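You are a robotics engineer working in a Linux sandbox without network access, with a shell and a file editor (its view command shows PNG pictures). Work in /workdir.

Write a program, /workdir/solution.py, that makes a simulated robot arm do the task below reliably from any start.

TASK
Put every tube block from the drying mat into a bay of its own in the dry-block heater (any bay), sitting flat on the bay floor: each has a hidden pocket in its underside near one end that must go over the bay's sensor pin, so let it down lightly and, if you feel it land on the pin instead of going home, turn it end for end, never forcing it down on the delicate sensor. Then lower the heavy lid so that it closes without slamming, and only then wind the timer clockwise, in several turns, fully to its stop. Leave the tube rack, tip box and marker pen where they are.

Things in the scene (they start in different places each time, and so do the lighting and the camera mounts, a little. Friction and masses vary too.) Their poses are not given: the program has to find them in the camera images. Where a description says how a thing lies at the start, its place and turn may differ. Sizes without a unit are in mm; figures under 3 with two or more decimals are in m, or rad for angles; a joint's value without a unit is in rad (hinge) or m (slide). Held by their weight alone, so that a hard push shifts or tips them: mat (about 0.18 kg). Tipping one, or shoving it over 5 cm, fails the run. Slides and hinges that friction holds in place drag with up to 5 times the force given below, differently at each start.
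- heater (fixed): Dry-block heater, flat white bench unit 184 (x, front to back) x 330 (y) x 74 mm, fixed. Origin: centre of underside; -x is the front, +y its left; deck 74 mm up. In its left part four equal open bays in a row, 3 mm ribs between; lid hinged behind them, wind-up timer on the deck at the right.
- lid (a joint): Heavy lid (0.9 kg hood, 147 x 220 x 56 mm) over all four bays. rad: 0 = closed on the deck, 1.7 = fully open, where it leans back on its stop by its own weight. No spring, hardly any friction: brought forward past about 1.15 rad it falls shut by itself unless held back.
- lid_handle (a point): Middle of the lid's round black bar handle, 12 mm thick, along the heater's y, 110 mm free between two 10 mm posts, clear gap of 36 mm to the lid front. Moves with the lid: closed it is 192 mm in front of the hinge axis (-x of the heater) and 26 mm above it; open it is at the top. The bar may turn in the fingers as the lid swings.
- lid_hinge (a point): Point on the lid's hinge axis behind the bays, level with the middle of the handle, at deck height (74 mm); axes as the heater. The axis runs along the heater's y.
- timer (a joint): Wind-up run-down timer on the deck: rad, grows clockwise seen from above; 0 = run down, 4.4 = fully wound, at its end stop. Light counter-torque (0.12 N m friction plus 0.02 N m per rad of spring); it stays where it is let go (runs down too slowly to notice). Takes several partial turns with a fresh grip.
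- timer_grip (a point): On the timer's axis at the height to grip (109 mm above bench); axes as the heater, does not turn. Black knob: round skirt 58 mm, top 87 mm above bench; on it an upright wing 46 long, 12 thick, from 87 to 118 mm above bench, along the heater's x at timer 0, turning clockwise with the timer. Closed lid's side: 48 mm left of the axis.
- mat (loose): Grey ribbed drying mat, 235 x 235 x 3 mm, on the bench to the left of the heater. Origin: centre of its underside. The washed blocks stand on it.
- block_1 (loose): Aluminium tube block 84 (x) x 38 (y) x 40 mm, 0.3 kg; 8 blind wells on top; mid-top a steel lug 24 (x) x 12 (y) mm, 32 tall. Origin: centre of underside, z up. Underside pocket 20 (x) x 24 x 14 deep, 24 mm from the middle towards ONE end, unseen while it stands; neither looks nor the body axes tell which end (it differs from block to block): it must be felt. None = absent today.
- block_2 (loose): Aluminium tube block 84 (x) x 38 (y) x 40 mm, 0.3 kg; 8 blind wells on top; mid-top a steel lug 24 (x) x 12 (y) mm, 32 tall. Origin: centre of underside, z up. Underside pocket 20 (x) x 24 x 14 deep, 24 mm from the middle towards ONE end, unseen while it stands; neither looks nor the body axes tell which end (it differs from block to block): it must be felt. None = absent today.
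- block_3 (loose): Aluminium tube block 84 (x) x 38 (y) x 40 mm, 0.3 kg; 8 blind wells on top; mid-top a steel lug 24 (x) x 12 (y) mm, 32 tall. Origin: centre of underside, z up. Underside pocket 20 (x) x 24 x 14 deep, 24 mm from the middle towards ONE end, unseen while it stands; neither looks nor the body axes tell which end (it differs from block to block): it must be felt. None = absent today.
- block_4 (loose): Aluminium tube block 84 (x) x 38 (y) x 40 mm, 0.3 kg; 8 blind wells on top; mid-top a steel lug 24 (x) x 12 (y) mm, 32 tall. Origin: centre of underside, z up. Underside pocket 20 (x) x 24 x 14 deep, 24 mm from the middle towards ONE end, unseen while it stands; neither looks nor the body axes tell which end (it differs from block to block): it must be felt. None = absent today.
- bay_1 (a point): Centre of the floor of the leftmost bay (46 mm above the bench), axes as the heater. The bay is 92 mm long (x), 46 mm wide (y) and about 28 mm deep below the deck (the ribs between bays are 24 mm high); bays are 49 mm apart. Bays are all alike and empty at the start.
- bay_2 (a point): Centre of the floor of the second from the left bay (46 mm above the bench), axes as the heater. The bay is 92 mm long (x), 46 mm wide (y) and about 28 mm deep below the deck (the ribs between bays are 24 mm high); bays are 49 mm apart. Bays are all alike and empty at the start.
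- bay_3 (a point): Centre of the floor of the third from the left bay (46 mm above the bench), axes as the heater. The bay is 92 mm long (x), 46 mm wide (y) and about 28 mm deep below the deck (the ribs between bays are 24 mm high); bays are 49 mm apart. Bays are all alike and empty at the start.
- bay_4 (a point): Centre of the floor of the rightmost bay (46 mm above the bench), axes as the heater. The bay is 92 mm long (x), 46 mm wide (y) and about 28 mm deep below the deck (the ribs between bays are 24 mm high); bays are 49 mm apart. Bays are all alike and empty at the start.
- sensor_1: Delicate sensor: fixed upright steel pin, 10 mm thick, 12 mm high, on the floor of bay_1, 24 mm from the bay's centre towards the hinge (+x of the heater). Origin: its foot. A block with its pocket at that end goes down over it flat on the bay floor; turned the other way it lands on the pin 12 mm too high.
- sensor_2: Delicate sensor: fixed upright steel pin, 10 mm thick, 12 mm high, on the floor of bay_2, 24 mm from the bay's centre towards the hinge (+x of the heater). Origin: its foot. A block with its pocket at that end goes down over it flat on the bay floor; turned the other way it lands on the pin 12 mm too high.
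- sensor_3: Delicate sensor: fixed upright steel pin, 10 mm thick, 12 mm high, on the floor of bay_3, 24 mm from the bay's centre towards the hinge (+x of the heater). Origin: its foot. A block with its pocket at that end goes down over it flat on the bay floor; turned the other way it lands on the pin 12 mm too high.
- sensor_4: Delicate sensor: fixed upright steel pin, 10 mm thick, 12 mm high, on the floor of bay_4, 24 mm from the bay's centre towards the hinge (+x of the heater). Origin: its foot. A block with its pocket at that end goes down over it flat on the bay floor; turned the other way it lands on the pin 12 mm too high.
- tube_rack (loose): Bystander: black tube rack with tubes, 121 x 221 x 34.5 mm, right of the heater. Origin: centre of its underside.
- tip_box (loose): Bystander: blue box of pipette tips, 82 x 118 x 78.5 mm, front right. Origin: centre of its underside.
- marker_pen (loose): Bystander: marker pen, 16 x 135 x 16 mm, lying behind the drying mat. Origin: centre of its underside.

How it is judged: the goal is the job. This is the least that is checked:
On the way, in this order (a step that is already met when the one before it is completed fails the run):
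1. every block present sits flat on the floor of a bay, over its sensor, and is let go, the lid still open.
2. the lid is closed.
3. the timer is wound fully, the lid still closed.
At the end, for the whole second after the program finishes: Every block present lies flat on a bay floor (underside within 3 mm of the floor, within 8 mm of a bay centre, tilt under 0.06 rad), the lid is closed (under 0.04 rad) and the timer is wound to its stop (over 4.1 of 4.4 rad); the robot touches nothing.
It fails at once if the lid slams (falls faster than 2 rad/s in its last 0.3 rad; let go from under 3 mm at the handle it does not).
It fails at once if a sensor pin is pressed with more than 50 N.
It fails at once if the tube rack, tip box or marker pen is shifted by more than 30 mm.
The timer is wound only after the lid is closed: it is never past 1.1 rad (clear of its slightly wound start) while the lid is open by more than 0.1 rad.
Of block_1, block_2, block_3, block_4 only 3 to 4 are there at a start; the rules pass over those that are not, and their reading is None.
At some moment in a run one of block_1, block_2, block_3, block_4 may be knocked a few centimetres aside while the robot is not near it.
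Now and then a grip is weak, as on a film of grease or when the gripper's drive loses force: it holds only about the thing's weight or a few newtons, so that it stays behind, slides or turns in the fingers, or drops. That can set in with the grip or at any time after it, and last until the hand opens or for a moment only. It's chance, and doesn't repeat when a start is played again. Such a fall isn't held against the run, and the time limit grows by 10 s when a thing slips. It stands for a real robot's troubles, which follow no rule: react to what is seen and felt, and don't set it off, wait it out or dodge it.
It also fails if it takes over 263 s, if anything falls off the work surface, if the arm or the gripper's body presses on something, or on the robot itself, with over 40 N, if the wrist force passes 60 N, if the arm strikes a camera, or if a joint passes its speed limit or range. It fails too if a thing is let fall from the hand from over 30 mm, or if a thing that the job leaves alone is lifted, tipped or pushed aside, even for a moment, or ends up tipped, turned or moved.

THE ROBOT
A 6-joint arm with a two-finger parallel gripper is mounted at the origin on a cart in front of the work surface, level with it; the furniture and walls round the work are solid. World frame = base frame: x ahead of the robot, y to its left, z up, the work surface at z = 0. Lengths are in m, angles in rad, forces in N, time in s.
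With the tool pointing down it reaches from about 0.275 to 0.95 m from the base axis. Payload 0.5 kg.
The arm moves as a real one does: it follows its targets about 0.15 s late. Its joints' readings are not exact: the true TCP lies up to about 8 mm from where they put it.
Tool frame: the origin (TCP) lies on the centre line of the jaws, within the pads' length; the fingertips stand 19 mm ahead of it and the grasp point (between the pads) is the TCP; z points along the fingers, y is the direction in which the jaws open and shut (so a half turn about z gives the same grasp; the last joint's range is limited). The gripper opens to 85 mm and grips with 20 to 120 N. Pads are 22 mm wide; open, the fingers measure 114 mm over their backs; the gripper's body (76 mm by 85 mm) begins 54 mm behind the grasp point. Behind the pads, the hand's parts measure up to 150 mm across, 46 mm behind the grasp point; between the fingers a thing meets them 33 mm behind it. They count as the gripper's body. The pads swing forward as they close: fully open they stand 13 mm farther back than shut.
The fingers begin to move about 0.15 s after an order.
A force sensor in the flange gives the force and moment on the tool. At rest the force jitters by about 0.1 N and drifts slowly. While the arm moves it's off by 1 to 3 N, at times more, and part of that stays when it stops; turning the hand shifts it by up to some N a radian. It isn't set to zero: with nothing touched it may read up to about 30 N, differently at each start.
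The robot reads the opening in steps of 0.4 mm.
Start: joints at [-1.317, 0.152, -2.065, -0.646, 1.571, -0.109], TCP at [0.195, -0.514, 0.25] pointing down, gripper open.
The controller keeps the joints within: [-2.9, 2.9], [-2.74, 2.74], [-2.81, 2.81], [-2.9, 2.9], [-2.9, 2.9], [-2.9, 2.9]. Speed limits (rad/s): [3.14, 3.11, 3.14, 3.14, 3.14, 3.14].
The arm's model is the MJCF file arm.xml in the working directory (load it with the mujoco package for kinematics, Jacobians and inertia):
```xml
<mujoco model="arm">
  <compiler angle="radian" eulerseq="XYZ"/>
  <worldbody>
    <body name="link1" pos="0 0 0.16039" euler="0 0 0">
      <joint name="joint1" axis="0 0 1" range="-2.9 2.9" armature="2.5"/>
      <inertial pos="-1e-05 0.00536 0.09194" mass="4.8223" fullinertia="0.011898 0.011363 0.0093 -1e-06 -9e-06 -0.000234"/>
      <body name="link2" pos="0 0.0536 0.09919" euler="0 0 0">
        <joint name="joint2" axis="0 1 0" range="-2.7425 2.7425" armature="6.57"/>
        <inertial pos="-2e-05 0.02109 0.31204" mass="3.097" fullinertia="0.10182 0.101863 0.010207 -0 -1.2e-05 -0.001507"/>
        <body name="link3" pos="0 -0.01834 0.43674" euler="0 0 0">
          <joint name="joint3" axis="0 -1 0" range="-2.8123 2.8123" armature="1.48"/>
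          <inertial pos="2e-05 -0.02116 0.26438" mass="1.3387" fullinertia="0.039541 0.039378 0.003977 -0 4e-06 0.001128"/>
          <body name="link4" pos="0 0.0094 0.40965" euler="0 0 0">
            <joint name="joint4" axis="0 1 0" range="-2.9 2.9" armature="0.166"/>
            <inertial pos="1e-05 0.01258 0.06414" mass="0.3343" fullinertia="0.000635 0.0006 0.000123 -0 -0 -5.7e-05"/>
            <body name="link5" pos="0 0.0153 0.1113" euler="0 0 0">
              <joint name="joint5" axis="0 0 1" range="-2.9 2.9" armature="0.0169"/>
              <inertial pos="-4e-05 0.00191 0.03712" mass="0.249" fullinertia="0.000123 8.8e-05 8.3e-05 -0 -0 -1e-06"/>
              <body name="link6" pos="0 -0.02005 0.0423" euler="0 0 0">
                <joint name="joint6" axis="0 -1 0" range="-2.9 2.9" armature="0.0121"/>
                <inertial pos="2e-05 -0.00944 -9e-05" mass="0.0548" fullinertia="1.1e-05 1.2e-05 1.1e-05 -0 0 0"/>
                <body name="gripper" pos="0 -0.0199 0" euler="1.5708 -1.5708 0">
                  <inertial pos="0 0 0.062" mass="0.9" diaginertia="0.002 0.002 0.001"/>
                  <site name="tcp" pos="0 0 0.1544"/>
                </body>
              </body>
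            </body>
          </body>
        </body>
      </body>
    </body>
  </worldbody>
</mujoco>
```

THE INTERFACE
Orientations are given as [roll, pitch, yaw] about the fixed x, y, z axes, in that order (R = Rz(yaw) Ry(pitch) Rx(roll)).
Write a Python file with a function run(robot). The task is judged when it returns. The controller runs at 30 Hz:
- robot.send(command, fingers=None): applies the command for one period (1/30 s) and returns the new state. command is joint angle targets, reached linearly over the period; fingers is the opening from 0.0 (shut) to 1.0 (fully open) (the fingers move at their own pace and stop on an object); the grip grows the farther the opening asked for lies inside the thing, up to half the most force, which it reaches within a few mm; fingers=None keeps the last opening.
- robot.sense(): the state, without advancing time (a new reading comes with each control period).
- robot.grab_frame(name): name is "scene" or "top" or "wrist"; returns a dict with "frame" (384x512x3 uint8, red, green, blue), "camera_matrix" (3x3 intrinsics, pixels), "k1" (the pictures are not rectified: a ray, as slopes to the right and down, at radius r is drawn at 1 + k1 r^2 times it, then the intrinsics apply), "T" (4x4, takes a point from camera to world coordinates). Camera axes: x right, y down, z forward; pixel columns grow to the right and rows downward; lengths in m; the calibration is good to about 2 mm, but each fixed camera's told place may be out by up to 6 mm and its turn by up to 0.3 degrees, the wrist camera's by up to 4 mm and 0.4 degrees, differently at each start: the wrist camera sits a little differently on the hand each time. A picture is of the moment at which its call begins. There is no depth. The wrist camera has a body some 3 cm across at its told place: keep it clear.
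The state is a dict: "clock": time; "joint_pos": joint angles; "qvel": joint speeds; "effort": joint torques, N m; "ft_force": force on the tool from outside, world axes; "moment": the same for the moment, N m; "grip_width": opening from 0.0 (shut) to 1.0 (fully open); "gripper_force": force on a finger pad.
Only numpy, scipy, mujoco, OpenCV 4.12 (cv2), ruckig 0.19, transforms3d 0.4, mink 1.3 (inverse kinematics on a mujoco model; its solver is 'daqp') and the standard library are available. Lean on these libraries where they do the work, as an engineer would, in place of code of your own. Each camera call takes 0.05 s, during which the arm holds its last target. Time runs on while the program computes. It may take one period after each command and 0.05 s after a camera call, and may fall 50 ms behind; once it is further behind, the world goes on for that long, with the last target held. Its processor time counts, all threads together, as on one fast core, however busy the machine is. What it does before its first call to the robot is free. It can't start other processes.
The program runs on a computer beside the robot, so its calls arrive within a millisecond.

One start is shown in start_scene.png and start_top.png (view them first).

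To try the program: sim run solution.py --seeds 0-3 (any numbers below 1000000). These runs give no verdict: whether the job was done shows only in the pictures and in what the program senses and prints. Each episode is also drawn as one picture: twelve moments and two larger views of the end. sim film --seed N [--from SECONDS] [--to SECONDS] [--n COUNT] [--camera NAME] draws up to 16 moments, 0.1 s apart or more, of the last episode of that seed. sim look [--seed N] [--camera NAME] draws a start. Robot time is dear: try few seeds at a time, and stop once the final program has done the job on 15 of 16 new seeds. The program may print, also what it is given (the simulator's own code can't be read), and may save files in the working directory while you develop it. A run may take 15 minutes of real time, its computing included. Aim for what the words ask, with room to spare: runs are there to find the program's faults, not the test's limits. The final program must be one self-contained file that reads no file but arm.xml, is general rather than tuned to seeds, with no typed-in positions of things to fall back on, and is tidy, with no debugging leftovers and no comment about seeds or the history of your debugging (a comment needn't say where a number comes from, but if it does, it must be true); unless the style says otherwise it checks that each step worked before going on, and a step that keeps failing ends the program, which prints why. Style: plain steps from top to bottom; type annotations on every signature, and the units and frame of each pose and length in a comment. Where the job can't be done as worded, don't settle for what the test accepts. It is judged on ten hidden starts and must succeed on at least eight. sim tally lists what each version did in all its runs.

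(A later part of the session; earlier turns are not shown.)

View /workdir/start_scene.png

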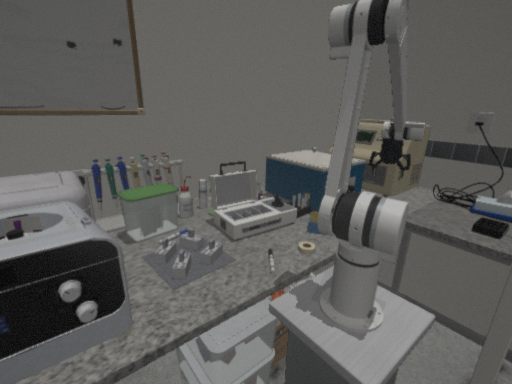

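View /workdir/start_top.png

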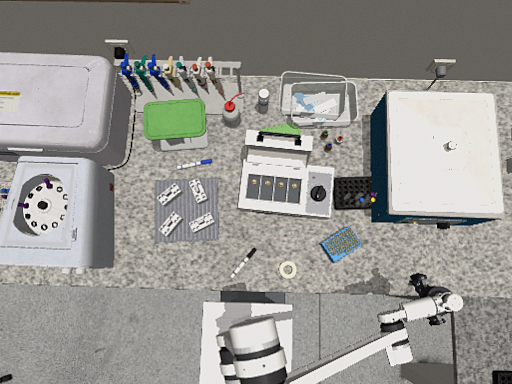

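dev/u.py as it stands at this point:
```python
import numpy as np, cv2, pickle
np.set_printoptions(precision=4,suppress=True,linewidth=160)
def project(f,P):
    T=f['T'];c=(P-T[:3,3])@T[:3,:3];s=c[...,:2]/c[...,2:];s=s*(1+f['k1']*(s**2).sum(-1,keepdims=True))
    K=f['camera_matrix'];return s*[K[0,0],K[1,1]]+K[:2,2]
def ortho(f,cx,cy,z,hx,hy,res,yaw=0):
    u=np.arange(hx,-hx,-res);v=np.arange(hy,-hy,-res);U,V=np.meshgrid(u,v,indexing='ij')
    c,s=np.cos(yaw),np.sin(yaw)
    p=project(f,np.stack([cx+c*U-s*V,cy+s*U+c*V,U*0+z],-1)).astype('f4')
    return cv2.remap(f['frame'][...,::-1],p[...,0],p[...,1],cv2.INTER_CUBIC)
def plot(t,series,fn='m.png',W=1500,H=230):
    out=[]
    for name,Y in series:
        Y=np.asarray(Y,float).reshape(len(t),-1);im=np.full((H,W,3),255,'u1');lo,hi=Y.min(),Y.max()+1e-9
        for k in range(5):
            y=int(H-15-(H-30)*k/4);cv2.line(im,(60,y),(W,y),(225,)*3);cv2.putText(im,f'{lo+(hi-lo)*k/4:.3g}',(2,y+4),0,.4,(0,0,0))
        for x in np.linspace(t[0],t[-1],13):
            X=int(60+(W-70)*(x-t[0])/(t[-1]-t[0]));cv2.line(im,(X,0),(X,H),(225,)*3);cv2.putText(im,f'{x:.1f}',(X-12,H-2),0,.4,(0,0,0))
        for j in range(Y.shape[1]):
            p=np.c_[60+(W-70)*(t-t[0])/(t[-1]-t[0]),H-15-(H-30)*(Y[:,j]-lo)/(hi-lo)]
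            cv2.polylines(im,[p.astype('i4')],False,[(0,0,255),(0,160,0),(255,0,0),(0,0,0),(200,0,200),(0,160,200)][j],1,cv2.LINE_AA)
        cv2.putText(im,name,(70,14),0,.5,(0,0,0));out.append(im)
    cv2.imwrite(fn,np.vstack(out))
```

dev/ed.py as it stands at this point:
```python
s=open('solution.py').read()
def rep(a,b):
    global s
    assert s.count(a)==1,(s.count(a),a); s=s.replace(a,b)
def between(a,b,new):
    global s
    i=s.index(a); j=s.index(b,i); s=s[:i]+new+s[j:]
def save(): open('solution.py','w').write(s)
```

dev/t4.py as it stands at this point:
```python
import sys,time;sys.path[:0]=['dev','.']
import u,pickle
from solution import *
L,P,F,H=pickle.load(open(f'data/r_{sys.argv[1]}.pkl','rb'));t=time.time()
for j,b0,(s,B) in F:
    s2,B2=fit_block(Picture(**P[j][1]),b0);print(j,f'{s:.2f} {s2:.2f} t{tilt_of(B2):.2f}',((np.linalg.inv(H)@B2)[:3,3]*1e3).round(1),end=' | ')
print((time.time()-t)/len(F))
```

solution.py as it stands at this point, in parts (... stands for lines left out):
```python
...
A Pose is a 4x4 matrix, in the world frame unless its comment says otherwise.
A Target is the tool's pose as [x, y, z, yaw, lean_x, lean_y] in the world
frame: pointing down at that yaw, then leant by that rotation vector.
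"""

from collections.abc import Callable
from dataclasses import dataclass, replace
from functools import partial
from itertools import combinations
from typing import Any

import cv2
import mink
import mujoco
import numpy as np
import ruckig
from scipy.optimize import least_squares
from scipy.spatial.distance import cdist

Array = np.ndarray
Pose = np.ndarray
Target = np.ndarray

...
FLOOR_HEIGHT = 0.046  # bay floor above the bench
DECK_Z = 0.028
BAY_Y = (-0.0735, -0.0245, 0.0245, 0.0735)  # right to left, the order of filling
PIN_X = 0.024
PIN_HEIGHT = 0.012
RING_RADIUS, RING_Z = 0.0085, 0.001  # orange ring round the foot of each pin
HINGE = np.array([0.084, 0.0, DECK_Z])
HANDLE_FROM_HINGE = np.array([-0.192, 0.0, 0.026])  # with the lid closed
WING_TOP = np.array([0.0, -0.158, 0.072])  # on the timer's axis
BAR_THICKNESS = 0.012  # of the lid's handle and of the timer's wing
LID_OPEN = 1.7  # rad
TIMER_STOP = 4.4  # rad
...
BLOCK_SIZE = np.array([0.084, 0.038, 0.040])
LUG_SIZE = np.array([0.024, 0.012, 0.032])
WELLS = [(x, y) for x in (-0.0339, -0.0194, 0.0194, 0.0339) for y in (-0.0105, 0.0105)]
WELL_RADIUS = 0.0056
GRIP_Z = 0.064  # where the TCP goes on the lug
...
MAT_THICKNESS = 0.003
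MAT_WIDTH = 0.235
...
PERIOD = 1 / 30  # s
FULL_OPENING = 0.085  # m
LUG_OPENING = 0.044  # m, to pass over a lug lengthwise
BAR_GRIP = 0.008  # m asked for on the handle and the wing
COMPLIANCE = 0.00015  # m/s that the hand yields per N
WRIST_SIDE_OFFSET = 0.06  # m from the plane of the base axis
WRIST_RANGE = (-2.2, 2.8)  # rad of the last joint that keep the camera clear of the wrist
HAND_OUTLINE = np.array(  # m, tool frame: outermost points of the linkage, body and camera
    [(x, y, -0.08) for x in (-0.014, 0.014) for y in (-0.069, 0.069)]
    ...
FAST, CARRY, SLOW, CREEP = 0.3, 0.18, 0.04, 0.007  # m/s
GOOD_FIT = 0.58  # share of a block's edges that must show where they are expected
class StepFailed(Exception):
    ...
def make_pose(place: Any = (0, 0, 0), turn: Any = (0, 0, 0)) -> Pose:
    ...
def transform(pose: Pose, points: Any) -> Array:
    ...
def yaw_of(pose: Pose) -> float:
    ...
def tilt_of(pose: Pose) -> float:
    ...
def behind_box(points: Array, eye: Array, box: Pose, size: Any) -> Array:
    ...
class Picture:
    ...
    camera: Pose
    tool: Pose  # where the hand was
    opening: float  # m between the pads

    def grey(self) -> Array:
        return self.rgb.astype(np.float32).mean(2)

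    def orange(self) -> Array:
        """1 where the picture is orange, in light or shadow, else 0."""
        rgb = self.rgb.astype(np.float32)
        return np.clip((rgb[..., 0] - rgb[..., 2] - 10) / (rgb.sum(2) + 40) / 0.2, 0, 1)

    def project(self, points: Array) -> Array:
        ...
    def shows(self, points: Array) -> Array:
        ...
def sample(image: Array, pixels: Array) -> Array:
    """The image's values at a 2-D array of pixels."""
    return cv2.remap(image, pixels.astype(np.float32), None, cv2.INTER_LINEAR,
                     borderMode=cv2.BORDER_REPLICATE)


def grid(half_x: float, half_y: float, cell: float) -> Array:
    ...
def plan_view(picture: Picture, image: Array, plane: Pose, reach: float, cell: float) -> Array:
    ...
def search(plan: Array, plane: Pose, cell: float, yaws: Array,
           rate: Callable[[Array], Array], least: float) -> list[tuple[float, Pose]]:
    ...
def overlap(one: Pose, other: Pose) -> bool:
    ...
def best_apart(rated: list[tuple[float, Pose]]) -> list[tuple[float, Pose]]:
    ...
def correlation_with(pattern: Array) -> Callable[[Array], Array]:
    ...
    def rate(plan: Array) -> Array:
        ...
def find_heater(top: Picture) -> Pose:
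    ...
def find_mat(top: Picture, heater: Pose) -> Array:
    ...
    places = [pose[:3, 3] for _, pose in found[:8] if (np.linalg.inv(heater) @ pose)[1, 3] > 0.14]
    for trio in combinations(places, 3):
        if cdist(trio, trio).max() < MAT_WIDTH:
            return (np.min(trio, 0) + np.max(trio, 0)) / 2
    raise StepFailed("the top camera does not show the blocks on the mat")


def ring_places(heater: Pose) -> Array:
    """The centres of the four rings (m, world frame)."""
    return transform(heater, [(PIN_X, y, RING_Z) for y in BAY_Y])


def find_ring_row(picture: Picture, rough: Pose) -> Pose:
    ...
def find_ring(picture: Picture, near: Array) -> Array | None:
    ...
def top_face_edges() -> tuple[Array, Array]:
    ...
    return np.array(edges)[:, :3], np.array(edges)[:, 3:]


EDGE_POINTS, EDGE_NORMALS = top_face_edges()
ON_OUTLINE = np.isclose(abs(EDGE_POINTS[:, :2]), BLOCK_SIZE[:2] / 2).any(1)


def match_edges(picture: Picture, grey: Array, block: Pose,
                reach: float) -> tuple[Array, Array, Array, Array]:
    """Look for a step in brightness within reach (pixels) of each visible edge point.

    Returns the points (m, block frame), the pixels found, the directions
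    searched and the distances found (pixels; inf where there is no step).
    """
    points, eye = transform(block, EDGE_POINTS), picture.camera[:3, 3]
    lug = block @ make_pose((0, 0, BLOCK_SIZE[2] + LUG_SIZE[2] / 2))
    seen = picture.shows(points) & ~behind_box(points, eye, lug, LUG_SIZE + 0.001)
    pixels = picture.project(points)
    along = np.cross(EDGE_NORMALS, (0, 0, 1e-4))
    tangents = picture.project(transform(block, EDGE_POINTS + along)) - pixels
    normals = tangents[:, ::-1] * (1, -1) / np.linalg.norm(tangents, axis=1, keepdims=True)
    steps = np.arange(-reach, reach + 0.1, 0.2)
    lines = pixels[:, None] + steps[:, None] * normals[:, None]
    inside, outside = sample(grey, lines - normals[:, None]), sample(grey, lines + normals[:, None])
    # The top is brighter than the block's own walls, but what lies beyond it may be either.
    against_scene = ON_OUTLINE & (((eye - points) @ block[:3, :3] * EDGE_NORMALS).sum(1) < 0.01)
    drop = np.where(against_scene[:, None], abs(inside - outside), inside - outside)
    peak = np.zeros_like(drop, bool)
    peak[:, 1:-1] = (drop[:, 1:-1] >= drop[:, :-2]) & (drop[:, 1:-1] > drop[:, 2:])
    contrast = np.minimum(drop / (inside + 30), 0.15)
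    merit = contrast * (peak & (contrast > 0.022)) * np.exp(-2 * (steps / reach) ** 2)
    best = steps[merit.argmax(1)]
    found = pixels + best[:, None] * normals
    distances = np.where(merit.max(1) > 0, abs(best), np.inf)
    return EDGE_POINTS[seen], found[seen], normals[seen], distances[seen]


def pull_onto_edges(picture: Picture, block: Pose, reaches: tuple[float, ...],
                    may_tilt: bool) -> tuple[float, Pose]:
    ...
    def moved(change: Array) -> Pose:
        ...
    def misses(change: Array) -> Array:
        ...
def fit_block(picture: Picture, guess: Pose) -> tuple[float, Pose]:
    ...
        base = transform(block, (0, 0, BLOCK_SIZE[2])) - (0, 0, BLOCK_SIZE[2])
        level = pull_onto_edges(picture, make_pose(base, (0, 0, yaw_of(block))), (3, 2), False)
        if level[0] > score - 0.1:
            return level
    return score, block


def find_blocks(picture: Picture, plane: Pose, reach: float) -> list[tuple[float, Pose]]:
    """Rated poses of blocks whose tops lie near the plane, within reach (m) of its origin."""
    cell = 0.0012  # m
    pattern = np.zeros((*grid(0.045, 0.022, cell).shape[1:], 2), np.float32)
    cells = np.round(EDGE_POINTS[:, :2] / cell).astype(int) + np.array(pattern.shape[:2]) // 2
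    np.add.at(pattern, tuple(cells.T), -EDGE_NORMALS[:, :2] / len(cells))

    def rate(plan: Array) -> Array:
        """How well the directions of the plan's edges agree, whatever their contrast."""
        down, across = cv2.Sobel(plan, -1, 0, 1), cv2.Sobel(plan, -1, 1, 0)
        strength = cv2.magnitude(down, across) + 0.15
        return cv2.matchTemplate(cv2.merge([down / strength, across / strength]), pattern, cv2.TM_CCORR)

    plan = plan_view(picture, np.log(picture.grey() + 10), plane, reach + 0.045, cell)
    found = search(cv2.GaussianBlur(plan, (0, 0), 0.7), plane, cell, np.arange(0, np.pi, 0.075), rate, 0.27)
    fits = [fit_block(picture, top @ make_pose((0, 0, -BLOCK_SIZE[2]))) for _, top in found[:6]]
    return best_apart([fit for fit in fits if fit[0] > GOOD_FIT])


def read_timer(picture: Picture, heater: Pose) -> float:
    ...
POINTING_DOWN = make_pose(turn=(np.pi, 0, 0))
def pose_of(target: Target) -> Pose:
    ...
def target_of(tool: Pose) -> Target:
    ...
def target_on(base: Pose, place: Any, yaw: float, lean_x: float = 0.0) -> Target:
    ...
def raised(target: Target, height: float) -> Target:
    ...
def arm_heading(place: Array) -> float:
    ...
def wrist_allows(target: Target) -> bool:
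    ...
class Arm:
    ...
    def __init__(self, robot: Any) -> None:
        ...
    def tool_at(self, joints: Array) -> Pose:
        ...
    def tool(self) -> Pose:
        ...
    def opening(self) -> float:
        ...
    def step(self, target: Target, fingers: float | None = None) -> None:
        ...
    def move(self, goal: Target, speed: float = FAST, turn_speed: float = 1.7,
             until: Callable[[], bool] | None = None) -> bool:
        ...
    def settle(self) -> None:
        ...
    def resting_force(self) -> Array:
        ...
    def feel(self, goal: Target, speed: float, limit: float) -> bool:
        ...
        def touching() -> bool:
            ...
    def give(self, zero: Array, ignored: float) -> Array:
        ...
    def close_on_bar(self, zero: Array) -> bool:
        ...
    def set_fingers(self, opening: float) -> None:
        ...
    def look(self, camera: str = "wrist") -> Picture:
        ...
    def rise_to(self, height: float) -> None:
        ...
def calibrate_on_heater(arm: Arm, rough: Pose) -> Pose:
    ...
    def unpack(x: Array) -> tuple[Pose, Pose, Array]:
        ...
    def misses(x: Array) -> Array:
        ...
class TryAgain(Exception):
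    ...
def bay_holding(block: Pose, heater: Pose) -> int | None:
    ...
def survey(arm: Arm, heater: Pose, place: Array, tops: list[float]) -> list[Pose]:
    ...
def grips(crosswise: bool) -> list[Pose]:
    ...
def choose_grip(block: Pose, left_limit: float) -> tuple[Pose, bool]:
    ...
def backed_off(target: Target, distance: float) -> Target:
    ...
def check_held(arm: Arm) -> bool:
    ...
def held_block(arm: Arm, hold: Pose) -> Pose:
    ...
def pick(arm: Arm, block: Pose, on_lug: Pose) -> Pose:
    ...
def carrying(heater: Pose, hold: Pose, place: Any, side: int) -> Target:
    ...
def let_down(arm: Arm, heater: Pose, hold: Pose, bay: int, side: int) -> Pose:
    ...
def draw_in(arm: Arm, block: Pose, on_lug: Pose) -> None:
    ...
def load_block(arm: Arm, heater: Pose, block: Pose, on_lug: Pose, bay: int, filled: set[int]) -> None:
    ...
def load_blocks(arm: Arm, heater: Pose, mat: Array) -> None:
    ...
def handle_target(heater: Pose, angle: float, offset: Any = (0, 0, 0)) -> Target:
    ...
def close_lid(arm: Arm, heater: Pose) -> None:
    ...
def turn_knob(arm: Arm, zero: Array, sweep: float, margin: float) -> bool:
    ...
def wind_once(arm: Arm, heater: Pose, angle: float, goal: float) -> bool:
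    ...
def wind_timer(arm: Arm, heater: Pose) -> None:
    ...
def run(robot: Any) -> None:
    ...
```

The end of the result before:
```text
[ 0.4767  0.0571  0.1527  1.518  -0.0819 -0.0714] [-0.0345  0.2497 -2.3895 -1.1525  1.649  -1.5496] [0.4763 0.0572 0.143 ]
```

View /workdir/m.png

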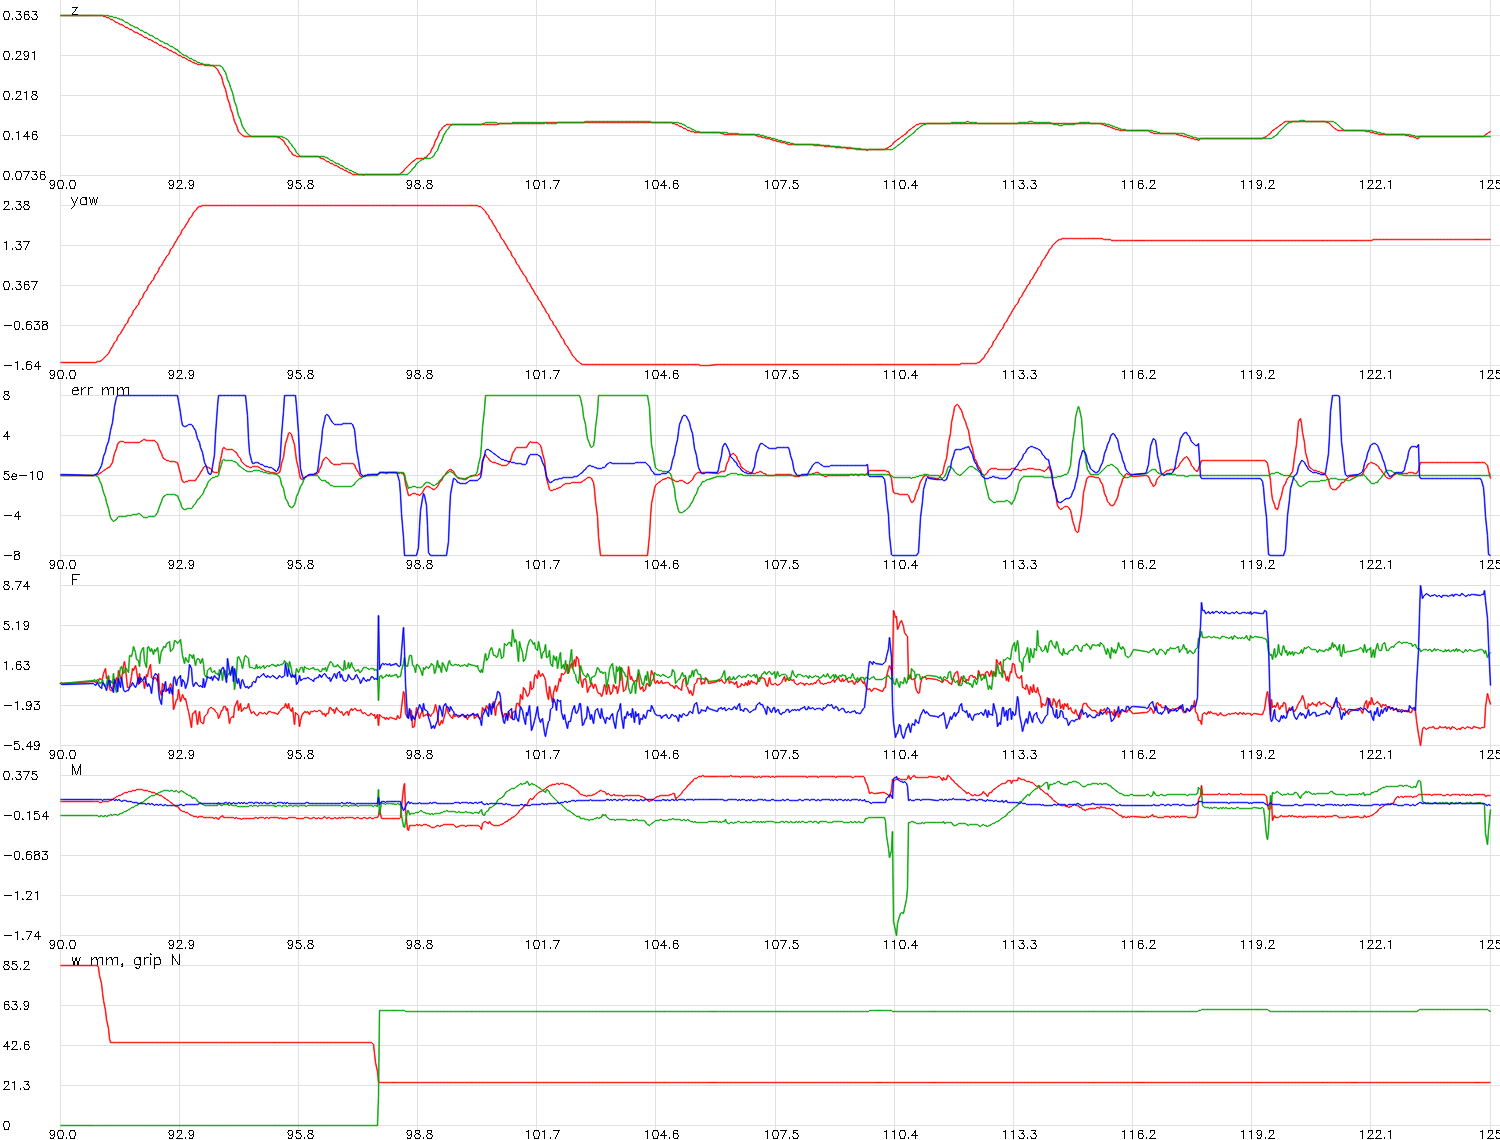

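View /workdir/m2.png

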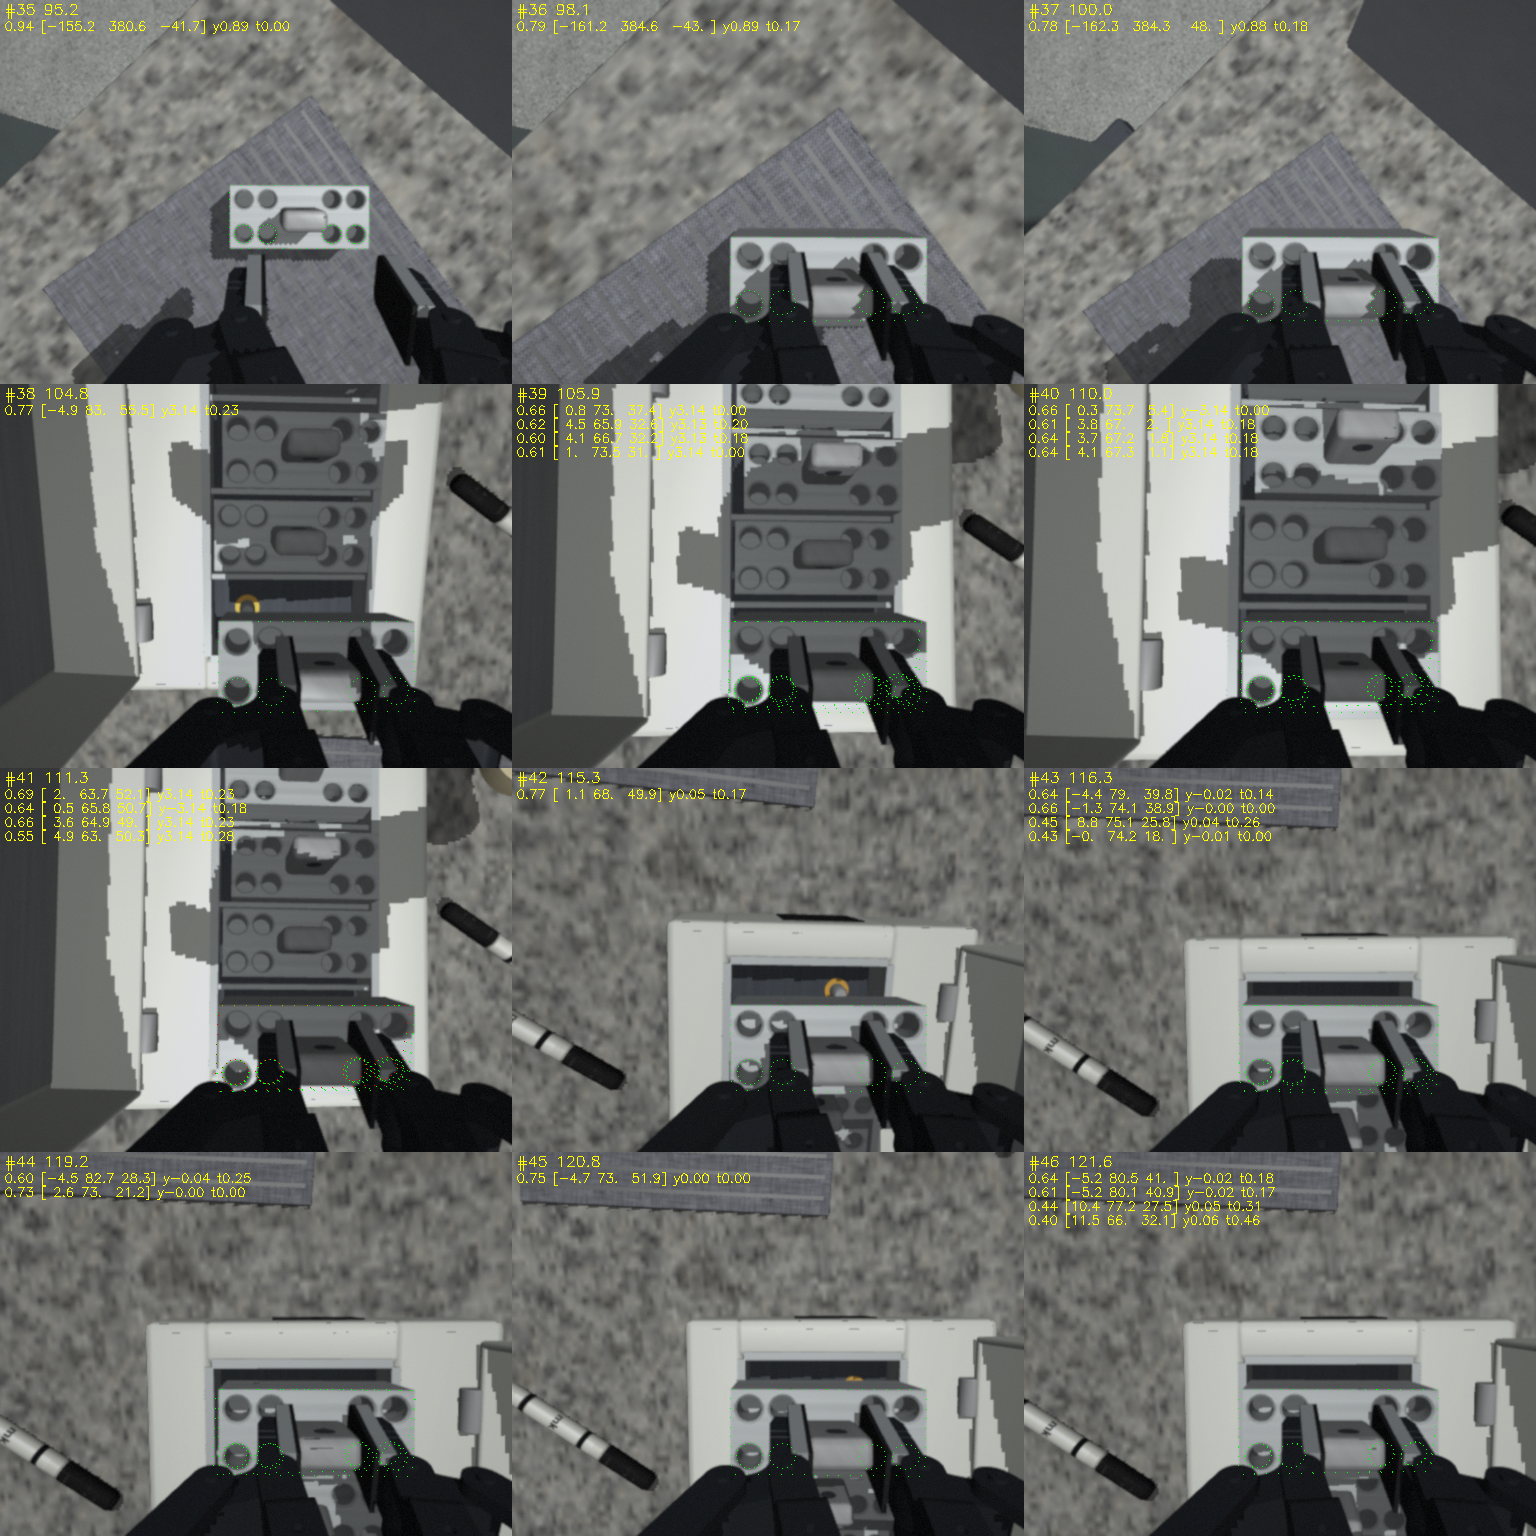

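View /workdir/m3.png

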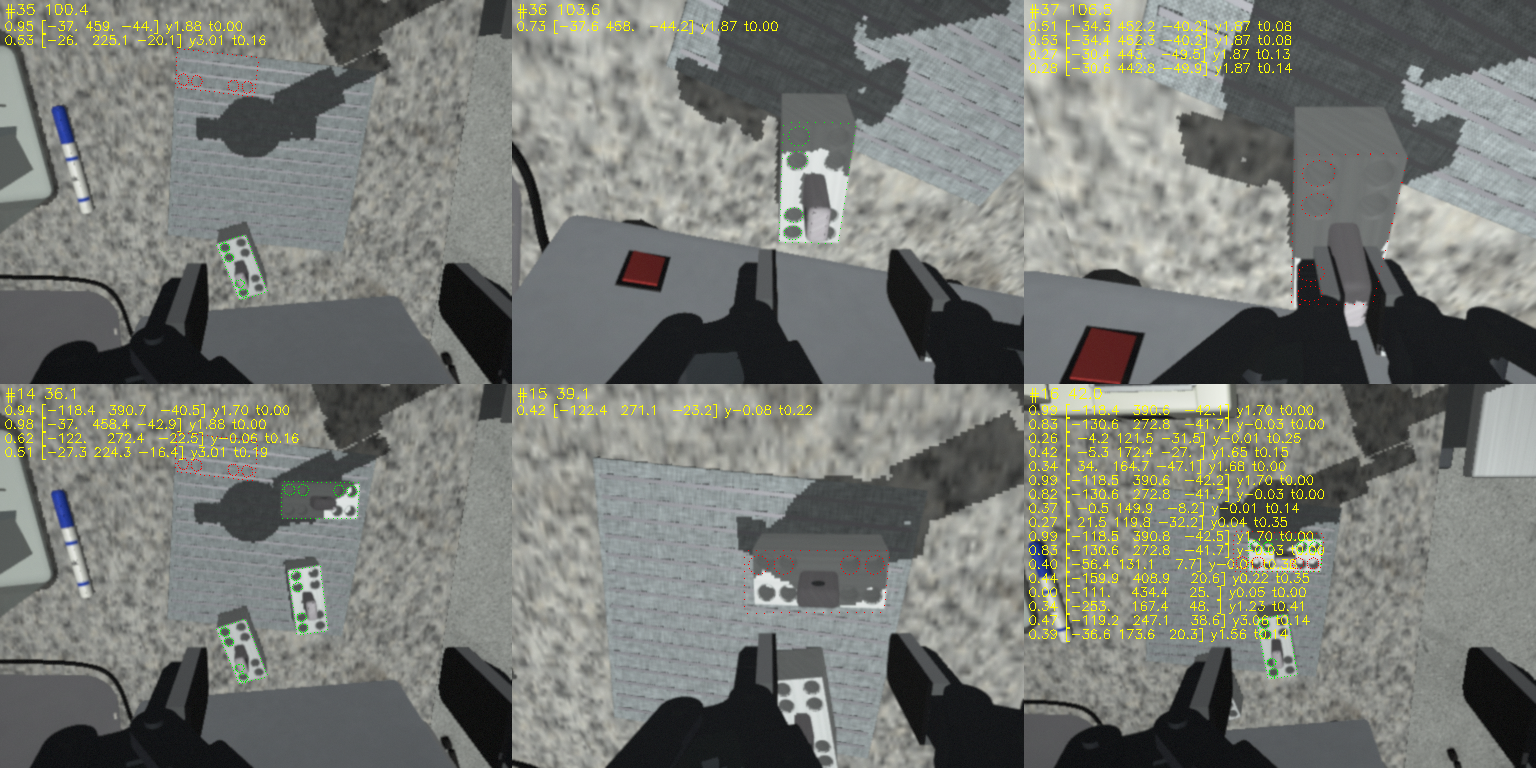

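```bash
cd /workdir; python - <<'E'
import sys,glob;sys.path[:0]=['dev','.']
import u,pickle
from solution import *
L,P,F,H=pickle.load(open('data/r_52188.pkl','rb'))
g=Picture(**P[37][1]).grey();print(g[172,268:385:2].round()); print(P[37][1]['rgb'][120:140,290:330].reshape(-1,3).std(0),g[120:140,290:330].std())
for fn in sorted(glob.glob('data/first*')):
    f=pickle.load(open(fn,'rb'))['top'];p=Picture(f['frame'],f['camera_matrix'],f['k1'],f['T'],np.eye(4),0);h=find_heater(p);m=find_mat(p,h)
    pl=plan_view(p,np.log(p.grey()+10),make_pose((m[0],.46,0)),.1,.005)
    print(round(m[1]+.1175,3),' '.join(f'{v:2.0f}' for v in 100*np.median(abs(pl[3:]-pl[:-3]),0)))
print(' '*5,' '.join(f'{v:2.0f}' for v in 100*np.arange(.36,.561,.005)))
E
```

```text
[ 76.  99. 104. 112. 113. 114. 110. 108. 109. 111. 112. 112. 110. 108. 108. 110. 109. 112. 108. 108. 104. 102. 106. 110. 112. 112. 114. 114. 114. 116. 116.
 115. 113. 115. 112. 112. 109. 111. 110. 109. 110. 110. 111. 109. 110. 107. 107. 106. 105. 106. 102. 103. 108. 111. 111. 111.  93.  82.  77.]
[1.4456 1.5202 1.4761] 1.4170215
0.3  8  6 10 11 11 15 13 10  7  8 10  7  9  8 10 11 10  6 10 11 10 10  5  9  9  7  9 13 10  8  5  4  2  1  2  2  1  1  1  1  1
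0.364  3  7  8  7  7  7 11  9  7  7  7  9 10  5  8  9 10 10 11  9 13  6  6  6  8 10 12 14 11  6  2  2  1  1  1  1  1  2  1  1  1
0.437  2  4  5 12 17 24 27 23 18 16 19 15 14 16  9  3  4  4  8  7 10  6  7  7  8 10 11 10  9  4  2  1  1  1  1  1  1  1  1  1  1
0.464  2  2  4  3  3  8 11 17 21 24 24 27 26 20 19 15 10  8  4  2  4 10 14  5  7  7  8 11 11  9  5  2  1  1  1  1  1  1  1  1  1
0.356  6  7 12 10  7  9 10  9  8  6  8  7 11  7  8  9  9  9 10  8 13  7  6  6  6  9 13 12 13  9  4  1  1  1  1  1  1  1  1  2  1
0.333  7  8  9 12  9 11  9  8  7  6  7  7 10  6  6  9  9  9  9  9 14  7  6  8  7  9 10 12 12 13  5  2  1  1  1  1  1  1  1  1  1
0.417 29 25 26 16 15 16 11  9 12  6  6  9  5  6  8 10 10 10  8 13  9  7  6  6  8 12  9 12  6  3  1  1  1  1  1  1  1  1  1  1  1
0.418 29 42 38 20 25 16 19 14  9  8  9  6  8  7  7  7  8  8 10 10  8 12  6  6  7  8 10  8  8  9  3  2  1  1  1  1  1  1  1  1  1
0.416 35 30 17 17 13  9  5  5  6  6  6  5 11  7  7  9  9  9 11  7 13 10  6  7  7  9 11 11 12 11  4  2  2  1  1  1  1  1  1  1  1
0.455  5  4 13 15 18 32 29 31 52 36 31 26 18 14 11 10  7  6  4  4  7 10  5  6  8  8 10 10 13 13  6  2  1  1  1  1  1  1  1  1  1
0.431 18 15 30 40 15 20 10 10 17 16  9  7  3  3  3  7  8  6 10  8 12 10  5  8  8  8 10 10 11  8  3  2  1  1  1  1  1  1  1  1  1
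0.479  2  2  2  2  3  2  4  6  7 13 13 14 13 20 26 15 15  8  5  3  2  4  6  4  5  6  9  9  7  7  2  1  1  1  1  1  1  1  0  1  0
      36 36 37 38 38 38 39 40 40 40 41 42 42 43 43 44 44 45 45 46 46 47 47 48 48 49 49 50 50 51 51 52 52 53 53 54 54 55 55 56 56
```

```bash
cd /workdir; python - <<'E'
import sys;sys.path.insert(0,'dev')
from ed import *
rep("def ring_places",'''def find_left_limit(top: Picture, mat: Array) -> float:
    """How far left (m, world y) the hand may go low down, beside the mat (m, world frame).

    The bench is speckled; the side of whatever stands on it there is smooth.
    """
    reach, cell, margin = 0.1, 0.005, 0.028  # m
    first = mat[1] + MAT_WIDTH / 2 + 0.01
    plan = plan_view(top, np.log(top.grey() + 10), make_pose((mat[0], first + reach, 0)), reach, cell)
    smooth = np.median(abs(plan[3:] - plan[:-3]), 0) < 0.03
    free = next(column for column in range(len(smooth) + 1) if smooth[column:column + 5].all())
    return float(first + free * cell - margin)


def ring_places''')
between("def match_edges","def find_blocks",'''def match_edges(picture: Picture, block: Pose, reach: float) -> tuple[Array, Array, Array, Array]:
    """Look within reach (pixels) of each visible edge point for an edge that runs the same way.

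    Returns the points (m, block frame), the pixels found, the directions
    searched and the distances found (pixels; inf where there is no edge).
    """
    points, eye = transform(block, EDGE_POINTS), picture.camera[:3, 3]
    lug = block @ make_pose((0, 0, BLOCK_SIZE[2] + LUG_SIZE[2] / 2))
    seen = picture.shows(points) & ~behind_box(points, eye, lug, LUG_SIZE + 0.001)
    pixels = picture.project(points)
    tangents = picture.project(transform(block, EDGE_POINTS + np.cross(EDGE_NORMALS, (0, 0, 1e-4)))) - pixels
    tangents /= np.linalg.norm(tangents, axis=1, keepdims=True)
    normals = tangents[:, ::-1] * (1, -1)
    steps = np.arange(-reach, reach + 0.1, 0.2)
    slopes = sample(picture.slopes, pixels[:, None] + steps[:, None] * normals[:, None])
    drop, skew = -(slopes * normals[:, None]).sum(2), (slopes * tangents[:, None]).sum(2)
    # The top is brighter than the block's own walls, but what lies beyond it may be either.
    against_scene = ON_OUTLINE & (((eye - points) @ block[:3, :3] * EDGE_NORMALS).sum(1) < 0.01)
    drop[against_scene] = abs(drop[against_scene])
    edge = (drop > 0.45) & (abs(skew) < 0.45 * drop) & (drop == maximum_filter1d(drop, 5))
    edge[:, [0, -1]] = False
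    merit = edge * np.log1p(np.clip(drop, 0, 8)) * np.exp(-2 * (steps / reach) ** 2)
    best = steps[merit.argmax(1)]
    found = pixels + best[:, None] * normals
    distances = np.where(edge.any(1), abs(best), np.inf)
    return EDGE_POINTS[seen], found[seen], normals[seen], distances[seen]


def agreement(picture: Picture, block: Pose) -> float:
    """Share of a block's visible edges that show where this pose puts them."""
    distances = match_edges(picture, block, 2.0)[3]
    return float((distances < 1.0).sum() / max(len(distances), len(EDGE_POINTS) / 2.5))


def pull_onto_edges(picture: Picture, block: Pose, freedom: tuple[int, ...]) -> tuple[float, Pose]:
    """Agreement and refined pose; freedom flags the shifts and turns (block axes) allowed."""
    to_top = make_pose((0, 0, BLOCK_SIZE[2]))
    from_top = np.linalg.inv(to_top)
    units = np.repeat([0.01, 0.1], 3) * freedom  # m and rad

    def moved(change: Array) -> Pose:
        return block @ to_top @ make_pose(*np.split(change * units, 2)) @ from_top

    def misses(change: Array) -> Array:
        miss = ((picture.project(transform(moved(change), points)) - found) * normals).sum(1)
        return np.r_[miss[np.isfinite(distances)], change]

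    for reach in (8, 5, 3, 2):  # pixels
        points, found, normals, distances = match_edges(picture, block, reach)
        block = moved(least_squares(misses, np.zeros(6), loss="soft_l1", f_scale=reach / 8, max_nfev=8).x)
    return agreement(picture, block), block


def fit_block(picture: Picture, guess: Pose) -> tuple[float, Pose]:
    """Agreement and pose of a free block near a guess; upright unless a tilt fits clearly better."""
    def upright(pose: Pose) -> Pose:
        return make_pose(transform(pose, (0, 0, BLOCK_SIZE[2])) - (0, 0, BLOCK_SIZE[2]), (0, 0, yaw_of(pose)))

    no_tilt, any_way = (1, 1, 1, 0, 0, 1), (1, 1, 1, 1, 1, 1)
    tilted = pull_onto_edges(picture, pull_onto_edges(picture, guess, any_way)[1], any_way)
    level = best_apart([pull_onto_edges(picture, upright(pose), no_tilt) for pose in (guess, tilted[1])])[0]
    return tilted if tilted[0] > level[0] + 0.08 and tilt_of(tilted[1]) > 0.06 else level


''')
rep("cv2.INTER_LINEAR,\n","cv2.INTER_CUBIC,\n")
rep("from functools import partial","from functools import cached_property, partial")
rep("from scipy.optimize","from scipy.ndimage import maximum_filter1d\nfrom scipy.optimize")
rep("    def orange(self)",'''    @cached_property
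    def slopes(self) -> Array:
        """Change of brightness per pixel, to the right and downwards."""
        grey = cv2.GaussianBlur(self.grey(), (0, 0), 0.7)
        return cv2.merge([cv2.Sobel(grey, -1, 1, 0), cv2.Sobel(grey, -1, 0, 1)]) / 8

    def orange(self)''')
save()
E
cat > dev/t4.py <<'E'
import sys,time;sys.path[:0]=['dev','.']
import u,pickle,solution
from solution import *
solution.GOOD_FIT=0.2
for n in sys.argv[1:]:
  L,P,F,H=pickle.load(open(f'data/r_{n}.pkl','rb'));print('==',n);hold=None
  for j,(t,d) in enumerate(P):
    fs=[f for f in F if f[0]==j]
    if not fs:continue
    p=Picture(**d);T=time.time()
    if p.opening>.08:print('\n',j,'survey',[(round(s,2),round(tilt_of(b),2),round((b[2,3]-H[2,3])*1e3)) for s,b in find_blocks(p,make_pose((p.tool[0,3]+.01,p.tool[1,3]+.03,H[2,3]-.003)),.16)],round(time.time()-T,2),end=' ')
    elif p.opening>.04:
        s,B=fit_block(p,fs[0][1]);print(f'free {s:.2f} t{tilt_of(B):.2f} z{(B[2,3]-H[2,3])*1e3:.1f}',end=' ');hold=None
    else:
        first=hold is None
        if first:hold=np.linalg.inv(p.tool)@B
        s,C=pull_onto_edges(p,p.tool@hold,(1,1,1,0,0,0));c=np.linalg.inv(p.tool)@C
        print(f'[{agreement(p,p.tool@hold):.2f} {s:.2f}',*((c-hold)[:3,3]*1e3).round(1),end='] ')
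        if first:hold=c
E
python dev/t4.py 19600 46255 52188
```

```text
== 19600

 6 survey [(0.91, 0.0, -43), (0.88, 0.0, -39), (0.88, 0.0, -41), (0.77, 0.0, -41), (0.23, 0.0, -38)] 0.9 free 0.88 t0.00 z-42.6 [0.58 0.82 -0.2 -0.5 0.1] [0.79 0.79 -0.3 0.0 0.6] [0.86 0.80 -0.2 0.0 0.3] [0.83 0.81 -0.2 0.0 0.2] [0.81 0.79 -0.2 0.0 0.2] [0.89 0.88 -0.3 0.0 0.4] [0.87 0.81 -0.3 0.1 0.5] [0.84 0.81 -0.3 0.1 0.4] [0.81 0.81 -0.3 0.1 0.4] free 0.76 t0.00 z0.2 
 18 survey [(0.92, 0.0, -44), (0.88, 0.0, -39), (0.78, 0.0, -41)] 0.73 free 0.88 t0.00 z-43.5 [0.58 0.85 -0.2 -0.4 -0.1] [0.84 0.85 -0.1 0.0 0.2] [0.78 0.79 -0.1 -0.0 0.1] [0.71 0.76 -0.1 -0.0 0.3] [0.70 0.73 -0.1 0.0 0.3] [0.79 0.83 -0.1 0.0 0.3] [0.81 0.79 -0.3 0.1 0.5] [0.79 0.75 -0.2 0.0 0.4] [0.77 0.80 -0.2 0.0 0.4] free 0.81 t0.00 z0.1 
 30 survey [(0.88, 0.0, -39), (0.78, 0.0, -41), (0.25, 0.0, -45)] 0.68 free 0.86 t0.00 z-42.7 [0.48 0.85 -0.3 -0.5 0.2] [0.84 0.84 -0.0 0.1 0.0] [0.81 0.76 0.1 0.0 -0.2] [0.80 0.79 -0.1 0.2 0.2] [0.80 0.75 -0.3 0.1 0.8] free 0.83 t0.00 z-0.6 
 38 survey [(0.89, 0.0, -39), (0.27, 0.0, -38)] 0.64 free 0.81 t0.00 z-41.8 [0.46 0.75 -0.1 -0.4 0.4] 
 41 survey [(0.81, 0.0, -39), (0.23, 0.0, -38)] 0.62 free 0.87 t0.00 z-42.1 [0.65 0.91 0.1 -0.2 0.4] [0.87 0.86 0.1 0.1 -0.1] [0.82 0.81 -0.0 0.1 0.0] [0.81 0.78 -0.0 0.0 0.0] [0.81 0.78 -0.4 -0.0 0.9] free 0.80 t0.00 z-1.2 == 46255

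 6 survey [(0.99, 0.0, -38), (0.98, 0.0, -40), (0.98, 0.0, -39), (0.97, 0.0, -41), (0.34, 0.0, -31)] 0.89 free 0.97 t0.00 z-42.4 [0.46 0.76 0.0 -0.6 0.3] [0.71 0.71 0.1 -0.0 -0.2] [0.68 0.75 -0.5 0.1 1.0] [0.66 0.71 -0.3 0.1 0.5] [0.71 0.72 0.1 -0.3 -0.4] [0.68 0.70 0.1 -0.3 -0.4] [0.68 0.92 -0.1 0.2 0.8] [0.66 0.91 -0.2 0.2 0.8] [0.67 0.82 -0.2 0.0 0.9] free 0.89 t0.00 z-0.6 
 18 survey [(0.99, 0.0, -39), (0.98, 0.0, -38), (0.97, 0.0, -41), (0.36, 0.0, -31)] 0.89 free 0.92 t0.00 z-43.5 [0.67 0.89 0.1 -0.4 0.4] [0.88 0.88 -0.1 0.0 0.3] [0.75 0.72 -0.5 0.2 0.7] [0.78 0.68 -0.2 0.2 0.1] [0.73 0.70 -0.4 0.1 0.6] free 0.83 t0.00 z-0.1 
 26 survey [(0.98, 0.0, -38), (0.98, 0.0, -39), (0.35, 0.0, -31), (0.21, 0.0, -69)] 0.8 free 0.96 t0.00 z-41.9 [0.49 0.85 -0.0 -0.6 0.6] [0.85 0.87 0.1 0.0 -0.1] [0.74 0.75 -0.4 0.2 0.6] [0.69 0.68 -0.3 0.2 0.3] [0.67 0.65 -0.4 0.1 0.7] free 0.87 t0.00 z0.3 
 34 survey [(0.98, 0.0, -39), (0.41, 0.0, -50), (0.39, 0.0, -30), (0.38, 0.0, -29), (0.37, 0.0, -30)] 0.93 free 0.94 t0.00 z-42.1 [0.66 0.71 0.0 0.3 0.4] [0.71 0.71 -0.0 -0.0 0.0] [0.69 0.75 -0.3 -0.1 0.6] [0.69 0.69 -0.2 -0.2 0.2] [0.70 0.75 -0.1 -0.2 0.1] [0.62 0.70 -0.2 -0.2 0.3] [0.69 0.78 -0.3 0.1 0.7] [0.71 0.64 0.9 -1.1 -2.2] [0.72 0.73 -0.2 0.0 0.3] [0.72 0.76 -0.2 -0.0 0.4] [0.71 0.75 -0.2 0.0 0.6] [0.72 0.75 -0.1 0.0 0.5] [0.72 0.76 -0.1 -0.0 0.4] [0.71 0.73 -0.1 -0.1 0.4] [0.71 0.72 0.0 0.1 0.1] == 52188

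 6 survey [(0.93, 0.0, -40), (0.88, 0.0, -38), (0.65, 0.0, -40), (0.58, 0.0, -35), (0.32, 0.0, -31), (0.24, 0.0, -41)] 0.87 free 0.76 t0.00 z-42.6 [0.58 0.78 -0.3 -0.4 0.5] [0.73 0.75 0.0 0.0 -0.0] [0.76 0.75 0.2 -0.2 -0.4] [0.78 0.81 -0.0 0.0 0.2] [0.75 0.77 -0.1 0.0 0.3] free 0.80 t0.00 z-0.1 
 14 survey [(0.99, 0.0, -43), (0.93, 0.0, -40), (0.59, 0.0, -34), (0.39, 0.0, -26), (0.23, 0.0, -31), (0.21, 0.0, -35)] 0.91 free 0.26 t0.00 z-22.1 
 16 survey [(0.98, 0.0, -42), (0.76, 0.0, -41), (0.26, 0.0, -26)] 0.75 free 0.79 t0.00 z-43.8 [0.50 0.82 -0.3 -0.5 0.3] [0.86 0.85 -0.0 0.0 0.0] [0.70 0.71 0.5 -0.4 -1.2] [0.75 0.75 0.1 0.0 -0.1] [0.77 0.80 -0.1 0.0 0.4] free 0.75 t0.00 z-0.7 
 24 survey [(0.99, 0.0, -43), (0.93, 0.0, -40), (0.37, 0.0, -29), (0.21, 0.0, -60)] 0.7 free 0.82 t0.00 z-40.2 [0.37 0.79 -0.8 -0.1 3.1] 
 27 survey [(0.99, 0.0, -43), (0.71, 0.0, -40), (0.38, 0.0, -31)] 0.73 free 0.79 t0.00 z-42.9 [0.57 0.71 0.1 -0.2 0.5] [0.72 0.71 -0.1 0.1 0.2] [0.64 0.68 0.4 -0.4 -1.2] [0.75 0.73 -0.1 0.1 0.2] [0.66 0.64 -0.5 0.0 1.1] free 0.73 t0.00 z-0.4 
 35 survey [(0.99, 0.0, -43), (0.41, 0.0, -30)] 0.55 free 0.74 t0.00 z-44.5 [0.41 0.68 0.1 -0.1 -2.1] 
 38 survey [(0.74, 0.0, -44), (0.36, 0.0, -34), (0.35, 0.0, -35), (0.31, 0.0, -33), (0.29, 0.0, -50), (0.26, 0.0, -17)] 0.92 free 0.78 t0.00 z-44.7 [0.37 0.65 0.2 -0.2 -2.4] 
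 41 survey [(0.75, 0.0, -44), (0.38, 0.0, -34), (0.34, 0.0, -35), (0.33, 0.0, -34), (0.31, 0.0, -47)] 0.9 free 0.74 t0.00 z-44.5 [0.30 0.70 0.2 -0.8 -2.4] 
 44 survey [(0.75, 0.0, -44), (0.35, 0.0, -30), (0.34, 0.0, -36), (0.34, 0.0, -33), (0.33, 0.0, -47)] 0.93 free 0.77 t0.00 z-44.7 [0.51 0.72 0.3 -0.2 -2.5] 
 47 survey [(0.75, 0.0, -44), (0.36, 0.0, -47), (0.35, 0.0, -36), (0.34, 0.0, -34), (0.31, 0.0, -35)] 0.98 free 0.74 t0.00 z-44.1 [0.33 0.72 0.1 -0.8 -2.3] 
 50 survey [(0.74, 0.0, -44), (0.38, 0.0, -36), (0.35, 0.0, -34), (0.32, 0.0, -31), (0.23, 0.0, -36)] 1.06 free 0.72 t0.00 z-44.3 [0.47 0.71 0.1 -0.2 -1.9] 
 53 survey [(0.75, 0.0, -44), (0.37, 0.0, -35), (0.34, 0.0, -36), (0.31, 0.0, -34), (0.28, 0.0, -52)] 0.98 free 0.69 t0.00 z-44.7 [0.51 0.67 0.4 -0.4 -2.7] 
 56 survey [(0.75, 0.0, -44), (0.37, 0.0, -35), (0.36, 0.0, -34), (0.35, 0.0, -43), (0.31, 0.0, -34)] 1.01 free 0.74 t0.00 z-44.5 [0.42 0.67 0.3 -0.3 -2.3] 
 59 survey [(0.73, 0.0, -44), (0.37, 0.0, -48), (0.37, 0.0, -35), (0.36, 0.0, -35), (0.32, 0.0, -34)] 0.92 free 0.76 t0.00 z-44.1 [0.40 0.68 0.1 -0.7 -1.8]
```

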